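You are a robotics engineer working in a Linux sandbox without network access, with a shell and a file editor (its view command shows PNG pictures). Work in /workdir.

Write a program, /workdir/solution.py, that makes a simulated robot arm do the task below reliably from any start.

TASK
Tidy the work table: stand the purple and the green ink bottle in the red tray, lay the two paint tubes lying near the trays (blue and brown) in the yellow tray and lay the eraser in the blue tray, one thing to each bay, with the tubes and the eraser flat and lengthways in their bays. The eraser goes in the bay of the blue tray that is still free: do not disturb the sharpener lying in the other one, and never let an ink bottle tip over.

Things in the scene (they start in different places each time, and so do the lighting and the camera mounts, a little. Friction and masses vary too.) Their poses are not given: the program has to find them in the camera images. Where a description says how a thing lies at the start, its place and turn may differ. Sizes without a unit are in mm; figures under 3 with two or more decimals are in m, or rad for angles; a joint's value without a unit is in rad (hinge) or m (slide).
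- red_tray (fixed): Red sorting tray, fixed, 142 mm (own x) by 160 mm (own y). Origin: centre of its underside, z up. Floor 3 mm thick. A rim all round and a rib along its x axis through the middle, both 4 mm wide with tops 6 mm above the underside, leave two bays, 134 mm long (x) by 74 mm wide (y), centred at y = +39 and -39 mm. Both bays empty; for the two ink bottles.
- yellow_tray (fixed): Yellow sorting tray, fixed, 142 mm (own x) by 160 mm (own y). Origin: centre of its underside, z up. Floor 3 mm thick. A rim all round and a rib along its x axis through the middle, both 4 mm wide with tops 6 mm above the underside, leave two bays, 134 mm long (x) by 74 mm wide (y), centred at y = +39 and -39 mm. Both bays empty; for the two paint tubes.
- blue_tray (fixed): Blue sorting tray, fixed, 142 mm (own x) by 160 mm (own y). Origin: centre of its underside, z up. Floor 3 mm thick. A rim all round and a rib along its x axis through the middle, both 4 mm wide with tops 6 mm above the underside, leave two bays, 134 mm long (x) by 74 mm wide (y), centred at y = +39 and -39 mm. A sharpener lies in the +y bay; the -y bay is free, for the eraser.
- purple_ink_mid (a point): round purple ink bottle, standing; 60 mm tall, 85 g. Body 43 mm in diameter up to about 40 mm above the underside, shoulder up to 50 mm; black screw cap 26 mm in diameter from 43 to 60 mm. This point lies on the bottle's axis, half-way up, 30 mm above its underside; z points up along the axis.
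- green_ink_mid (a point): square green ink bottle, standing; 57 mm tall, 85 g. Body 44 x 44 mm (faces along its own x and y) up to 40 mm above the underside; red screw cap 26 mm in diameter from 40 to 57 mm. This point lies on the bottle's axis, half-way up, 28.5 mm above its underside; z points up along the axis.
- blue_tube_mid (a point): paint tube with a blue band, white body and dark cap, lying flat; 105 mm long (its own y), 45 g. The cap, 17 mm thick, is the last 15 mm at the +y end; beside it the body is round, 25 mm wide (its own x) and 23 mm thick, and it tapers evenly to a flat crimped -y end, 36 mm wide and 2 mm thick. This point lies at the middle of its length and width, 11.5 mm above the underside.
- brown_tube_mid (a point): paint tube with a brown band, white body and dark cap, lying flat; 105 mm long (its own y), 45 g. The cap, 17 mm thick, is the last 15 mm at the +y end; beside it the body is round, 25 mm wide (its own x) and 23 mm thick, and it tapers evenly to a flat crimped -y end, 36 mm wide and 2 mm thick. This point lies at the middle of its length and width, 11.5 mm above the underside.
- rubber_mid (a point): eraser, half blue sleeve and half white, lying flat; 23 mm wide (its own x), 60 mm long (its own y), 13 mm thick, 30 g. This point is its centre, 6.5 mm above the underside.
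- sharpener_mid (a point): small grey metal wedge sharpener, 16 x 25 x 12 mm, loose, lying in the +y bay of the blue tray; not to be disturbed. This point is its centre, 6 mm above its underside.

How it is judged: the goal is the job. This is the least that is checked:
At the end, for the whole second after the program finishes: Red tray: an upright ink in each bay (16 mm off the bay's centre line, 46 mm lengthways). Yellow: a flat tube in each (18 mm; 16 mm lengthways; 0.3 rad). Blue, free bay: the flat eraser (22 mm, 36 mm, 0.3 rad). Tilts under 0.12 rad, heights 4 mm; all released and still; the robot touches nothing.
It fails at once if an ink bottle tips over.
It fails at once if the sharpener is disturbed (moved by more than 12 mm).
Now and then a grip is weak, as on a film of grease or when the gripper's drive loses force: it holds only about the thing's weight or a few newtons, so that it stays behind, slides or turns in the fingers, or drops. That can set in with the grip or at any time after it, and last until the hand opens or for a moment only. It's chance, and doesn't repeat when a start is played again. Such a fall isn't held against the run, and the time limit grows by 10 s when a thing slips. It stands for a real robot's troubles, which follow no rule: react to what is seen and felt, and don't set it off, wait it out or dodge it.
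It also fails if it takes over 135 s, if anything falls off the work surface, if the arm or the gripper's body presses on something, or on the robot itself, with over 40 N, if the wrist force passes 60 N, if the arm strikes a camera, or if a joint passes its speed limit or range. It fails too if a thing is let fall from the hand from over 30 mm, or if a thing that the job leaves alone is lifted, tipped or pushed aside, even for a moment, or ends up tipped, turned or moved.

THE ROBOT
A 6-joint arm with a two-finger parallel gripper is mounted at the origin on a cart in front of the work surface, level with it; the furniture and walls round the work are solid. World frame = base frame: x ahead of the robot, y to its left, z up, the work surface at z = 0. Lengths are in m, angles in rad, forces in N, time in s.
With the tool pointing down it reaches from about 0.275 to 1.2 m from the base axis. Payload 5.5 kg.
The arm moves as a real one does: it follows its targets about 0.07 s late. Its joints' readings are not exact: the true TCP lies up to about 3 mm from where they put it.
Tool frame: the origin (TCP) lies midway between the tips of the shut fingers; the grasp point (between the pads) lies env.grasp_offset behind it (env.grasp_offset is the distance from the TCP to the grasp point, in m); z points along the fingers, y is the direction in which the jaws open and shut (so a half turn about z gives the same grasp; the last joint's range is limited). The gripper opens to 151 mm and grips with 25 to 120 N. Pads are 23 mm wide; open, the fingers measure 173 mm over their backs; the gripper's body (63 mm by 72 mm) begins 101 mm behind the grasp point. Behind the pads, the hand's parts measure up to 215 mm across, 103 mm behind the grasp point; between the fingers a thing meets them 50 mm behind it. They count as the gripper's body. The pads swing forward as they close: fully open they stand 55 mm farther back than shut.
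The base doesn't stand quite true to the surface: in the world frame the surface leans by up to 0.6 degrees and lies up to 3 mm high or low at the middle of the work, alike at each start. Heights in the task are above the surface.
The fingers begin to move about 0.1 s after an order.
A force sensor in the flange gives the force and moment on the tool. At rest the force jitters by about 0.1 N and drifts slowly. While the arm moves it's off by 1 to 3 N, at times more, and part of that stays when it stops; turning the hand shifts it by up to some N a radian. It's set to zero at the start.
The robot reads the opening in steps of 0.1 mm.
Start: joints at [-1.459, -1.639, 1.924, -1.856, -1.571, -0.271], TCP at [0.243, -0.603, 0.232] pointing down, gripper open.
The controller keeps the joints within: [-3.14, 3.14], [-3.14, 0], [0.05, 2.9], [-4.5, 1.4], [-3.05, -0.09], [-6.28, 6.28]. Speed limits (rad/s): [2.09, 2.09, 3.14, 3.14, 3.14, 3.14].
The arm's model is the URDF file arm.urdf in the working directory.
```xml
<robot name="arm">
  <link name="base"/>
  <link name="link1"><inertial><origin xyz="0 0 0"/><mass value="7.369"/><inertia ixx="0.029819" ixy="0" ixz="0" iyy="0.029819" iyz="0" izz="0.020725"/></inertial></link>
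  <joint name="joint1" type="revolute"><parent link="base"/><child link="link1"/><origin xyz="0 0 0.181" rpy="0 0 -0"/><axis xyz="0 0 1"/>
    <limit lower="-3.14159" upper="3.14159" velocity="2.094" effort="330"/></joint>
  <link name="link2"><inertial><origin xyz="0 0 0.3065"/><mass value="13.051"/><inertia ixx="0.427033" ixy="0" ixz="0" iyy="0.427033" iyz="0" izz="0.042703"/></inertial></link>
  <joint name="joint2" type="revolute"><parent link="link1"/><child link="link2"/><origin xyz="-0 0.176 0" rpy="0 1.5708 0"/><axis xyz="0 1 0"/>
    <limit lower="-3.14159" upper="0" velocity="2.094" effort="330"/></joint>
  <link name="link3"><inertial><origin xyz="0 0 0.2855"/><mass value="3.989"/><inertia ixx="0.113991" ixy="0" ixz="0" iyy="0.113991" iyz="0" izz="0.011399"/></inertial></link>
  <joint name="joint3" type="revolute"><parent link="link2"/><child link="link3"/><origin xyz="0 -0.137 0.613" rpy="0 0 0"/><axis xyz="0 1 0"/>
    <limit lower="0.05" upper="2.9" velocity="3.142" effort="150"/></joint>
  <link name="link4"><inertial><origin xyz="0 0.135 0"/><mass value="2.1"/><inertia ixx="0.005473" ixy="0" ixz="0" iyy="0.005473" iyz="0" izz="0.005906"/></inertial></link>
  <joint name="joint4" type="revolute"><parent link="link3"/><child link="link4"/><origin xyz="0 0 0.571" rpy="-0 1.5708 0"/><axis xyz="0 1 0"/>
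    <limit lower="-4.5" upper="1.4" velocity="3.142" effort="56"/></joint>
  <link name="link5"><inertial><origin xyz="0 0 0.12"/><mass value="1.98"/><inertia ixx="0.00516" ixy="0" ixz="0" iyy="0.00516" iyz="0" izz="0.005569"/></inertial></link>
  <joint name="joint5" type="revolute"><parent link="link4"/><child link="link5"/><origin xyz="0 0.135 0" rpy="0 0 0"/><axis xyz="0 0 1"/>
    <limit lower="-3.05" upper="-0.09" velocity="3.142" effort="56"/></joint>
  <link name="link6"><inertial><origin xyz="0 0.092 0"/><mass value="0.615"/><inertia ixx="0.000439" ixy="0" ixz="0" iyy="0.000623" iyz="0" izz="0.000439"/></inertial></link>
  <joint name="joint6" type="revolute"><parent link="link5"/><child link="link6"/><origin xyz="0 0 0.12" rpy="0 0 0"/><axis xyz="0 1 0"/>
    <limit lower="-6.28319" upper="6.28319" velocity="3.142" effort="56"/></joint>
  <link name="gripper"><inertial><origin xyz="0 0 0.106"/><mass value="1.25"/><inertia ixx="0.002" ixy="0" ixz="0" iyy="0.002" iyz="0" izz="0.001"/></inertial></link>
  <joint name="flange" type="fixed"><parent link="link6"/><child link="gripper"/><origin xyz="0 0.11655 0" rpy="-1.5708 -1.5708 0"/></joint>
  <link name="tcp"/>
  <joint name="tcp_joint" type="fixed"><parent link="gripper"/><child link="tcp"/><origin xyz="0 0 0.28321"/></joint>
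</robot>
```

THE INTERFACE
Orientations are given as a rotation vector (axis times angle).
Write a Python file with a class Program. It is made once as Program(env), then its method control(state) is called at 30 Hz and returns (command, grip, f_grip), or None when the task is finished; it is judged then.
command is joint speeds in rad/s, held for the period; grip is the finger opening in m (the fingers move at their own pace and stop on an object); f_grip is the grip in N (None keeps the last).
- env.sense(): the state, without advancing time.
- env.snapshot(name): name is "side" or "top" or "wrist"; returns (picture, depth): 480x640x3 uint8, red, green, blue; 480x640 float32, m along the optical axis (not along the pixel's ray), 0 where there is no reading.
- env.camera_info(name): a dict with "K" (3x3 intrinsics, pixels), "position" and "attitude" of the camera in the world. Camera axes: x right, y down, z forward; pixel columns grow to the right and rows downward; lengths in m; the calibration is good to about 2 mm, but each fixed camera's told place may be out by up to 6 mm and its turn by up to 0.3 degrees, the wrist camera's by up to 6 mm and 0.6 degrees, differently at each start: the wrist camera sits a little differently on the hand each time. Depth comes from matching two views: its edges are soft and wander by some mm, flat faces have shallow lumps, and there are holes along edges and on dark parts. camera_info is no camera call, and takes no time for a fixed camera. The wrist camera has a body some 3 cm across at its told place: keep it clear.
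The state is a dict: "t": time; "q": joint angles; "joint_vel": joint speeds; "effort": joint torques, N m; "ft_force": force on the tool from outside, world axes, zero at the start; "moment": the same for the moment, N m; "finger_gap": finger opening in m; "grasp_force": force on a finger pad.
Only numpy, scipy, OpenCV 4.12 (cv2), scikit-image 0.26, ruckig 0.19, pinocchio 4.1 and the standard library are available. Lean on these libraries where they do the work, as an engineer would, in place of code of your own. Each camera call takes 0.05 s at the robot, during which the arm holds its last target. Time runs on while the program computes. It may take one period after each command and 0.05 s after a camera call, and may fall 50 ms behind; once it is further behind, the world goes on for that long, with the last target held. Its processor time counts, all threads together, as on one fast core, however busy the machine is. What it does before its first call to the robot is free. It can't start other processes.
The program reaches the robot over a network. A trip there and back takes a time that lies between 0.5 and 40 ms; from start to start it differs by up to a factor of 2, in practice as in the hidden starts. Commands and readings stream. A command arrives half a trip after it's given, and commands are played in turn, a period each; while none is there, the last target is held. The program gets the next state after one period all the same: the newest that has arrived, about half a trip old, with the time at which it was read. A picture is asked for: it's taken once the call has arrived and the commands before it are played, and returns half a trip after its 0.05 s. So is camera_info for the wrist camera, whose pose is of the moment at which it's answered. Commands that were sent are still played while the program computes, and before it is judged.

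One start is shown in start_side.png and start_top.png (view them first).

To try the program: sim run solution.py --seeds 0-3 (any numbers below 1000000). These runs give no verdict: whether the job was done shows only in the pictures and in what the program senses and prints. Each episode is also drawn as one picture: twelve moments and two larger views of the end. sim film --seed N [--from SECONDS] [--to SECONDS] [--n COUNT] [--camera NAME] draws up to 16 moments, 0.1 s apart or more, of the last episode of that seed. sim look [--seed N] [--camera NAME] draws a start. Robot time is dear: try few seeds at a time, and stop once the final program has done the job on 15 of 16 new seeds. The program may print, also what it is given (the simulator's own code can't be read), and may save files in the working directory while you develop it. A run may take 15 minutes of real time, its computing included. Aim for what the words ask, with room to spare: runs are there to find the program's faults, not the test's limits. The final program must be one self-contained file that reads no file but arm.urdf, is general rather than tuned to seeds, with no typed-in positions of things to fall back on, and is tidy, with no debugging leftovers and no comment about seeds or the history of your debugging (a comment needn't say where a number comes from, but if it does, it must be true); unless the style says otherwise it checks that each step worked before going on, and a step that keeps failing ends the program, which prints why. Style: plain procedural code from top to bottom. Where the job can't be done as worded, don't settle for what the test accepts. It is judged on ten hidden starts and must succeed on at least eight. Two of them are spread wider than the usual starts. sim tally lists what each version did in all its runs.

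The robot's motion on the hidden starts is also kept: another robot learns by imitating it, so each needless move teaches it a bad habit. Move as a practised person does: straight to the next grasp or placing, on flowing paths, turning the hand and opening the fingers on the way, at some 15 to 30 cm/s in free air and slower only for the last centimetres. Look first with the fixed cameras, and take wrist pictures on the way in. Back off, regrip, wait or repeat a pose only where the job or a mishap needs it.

View /workdir/start_side.png

View /workdir/start_top.png

```bash
cd /workdir; ls -la; sim --help; sim run --help; sim look --help; sim film --help; nproc; python -V
```

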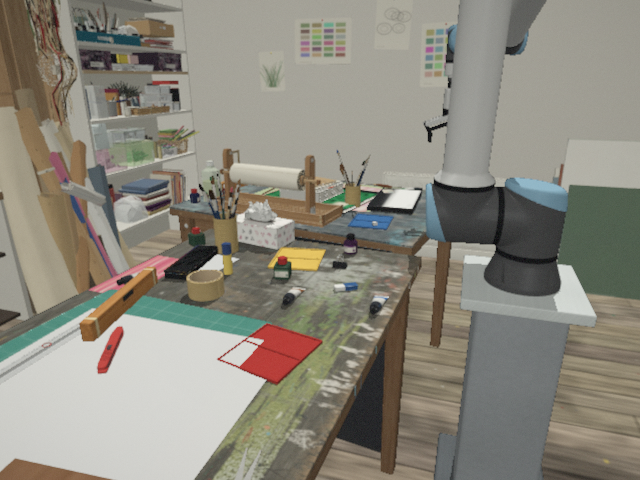

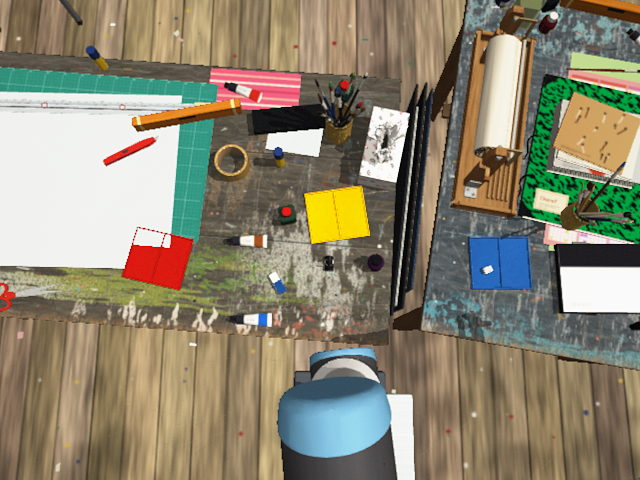

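```text
total 940
drwxr-xr-x  3 agent agent   4096 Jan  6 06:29 .
drwxr-xr-x 23 root  root    4096 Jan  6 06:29 ..
-rw-r--r--  1 agent agent   2863 Jan  1  1970 arm.urdf
drwxr-xr-x  2 agent agent   4096 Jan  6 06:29 pics
-rw-r--r--  1 agent agent 460300 Jan  1  1970 start_side.png
-rw-r--r--  1 agent agent 480630 Jan  1  1970 start_top.png
usage: sim [-h] {run,look,film,tally} ...

positional arguments:
  {run,look,film,tally}

options:
  -h, --help            show this help message and exit
usage: sim run [-h] [--seeds SEEDS] [--film] program

positional arguments:
  program

options:
  -h, --help     show this help message and exit
  --seeds SEEDS
  --film
usage: sim look [-h] [--seed SEED] [--camera CAMERA]

options:
  -h, --help       show this help message and exit
  --seed SEED
  --camera CAMERA
usage: sim film [-h] [--seed SEED] [--from START] [--to STOP] [--n N]
                [--camera CAMERA]

options:
  -h, --help       show this help message and exit
  --seed SEED
  --from START
  --to STOP
  --n N
  --camera CAMERA
4
Python 3.13.15
```

```bash
cd /workdir; for s in 0 1 2 3 4 5; do sim look --seed $s --camera top; done; sim look --seed 0 --camera wrist; sim look --seed 0; ls -la pics; cat arm.urdf | head -5
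```

```text
picture: /workdir/pics/look_1.png
picture: /workdir/pics/look_2.png
picture: /workdir/pics/look_3.png
picture: /workdir/pics/look_4.png
picture: /workdir/pics/look_5.png
picture: /workdir/pics/look_6.png
picture: /workdir/pics/look_7.png
picture: /workdir/pics/look_8.png
total 3832
drwxr-xr-x 2 agent agent   4096 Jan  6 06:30 .
drwxr-xr-x 3 agent agent   4096 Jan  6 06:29 ..
-rw-r--r-- 1 agent agent 479794 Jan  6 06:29 look_1.png
-rw-r--r-- 1 agent agent 479675 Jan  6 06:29 look_2.png
-rw-r--r-- 1 agent agent 479005 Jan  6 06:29 look_3.png
-rw-r--r-- 1 agent agent 477813 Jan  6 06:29 look_4.png
-rw-r--r-- 1 agent agent 487709 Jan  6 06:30 look_5.png
-rw-r--r-- 1 agent agent 486102 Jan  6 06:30 look_6.png
-rw-r--r-- 1 agent agent 546520 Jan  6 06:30 look_7.png
-rw-r--r-- 1 agent agent 459302 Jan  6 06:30 look_8.png
<robot name="arm">
  <link name="base"/>
  <link name="link1"><inertial><origin xyz="0 0 0"/><mass value="7.369"/><inertia ixx="0.029819" ixy="0" ixz="0" iyy="0.029819" iyz="0" izz="0.020725"/></inertial></link>
  <joint name="joint1" type="revolute"><parent link="base"/><child link="link1"/><origin xyz="0 0 0.181" rpy="0 0 -0"/><axis xyz="0 0 1"/>
    <limit lower="-3.14159" upper="3.14159" velocity="2.094" effort="330"/></joint>
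```

```bash
cd /workdir; python -c "
import cv2,numpy as np
im=[cv2.imread(f'pics/look_{i}.png') for i in range(1,9)]
cv2.imwrite('m.png',np.vstack([np.hstack(im[0:3]),np.hstack(im[3:6])]))
cv2.imwrite('m2.png',np.hstack(im[6:8]))"
```

View /workdir/m.png

View /workdir/m2.png

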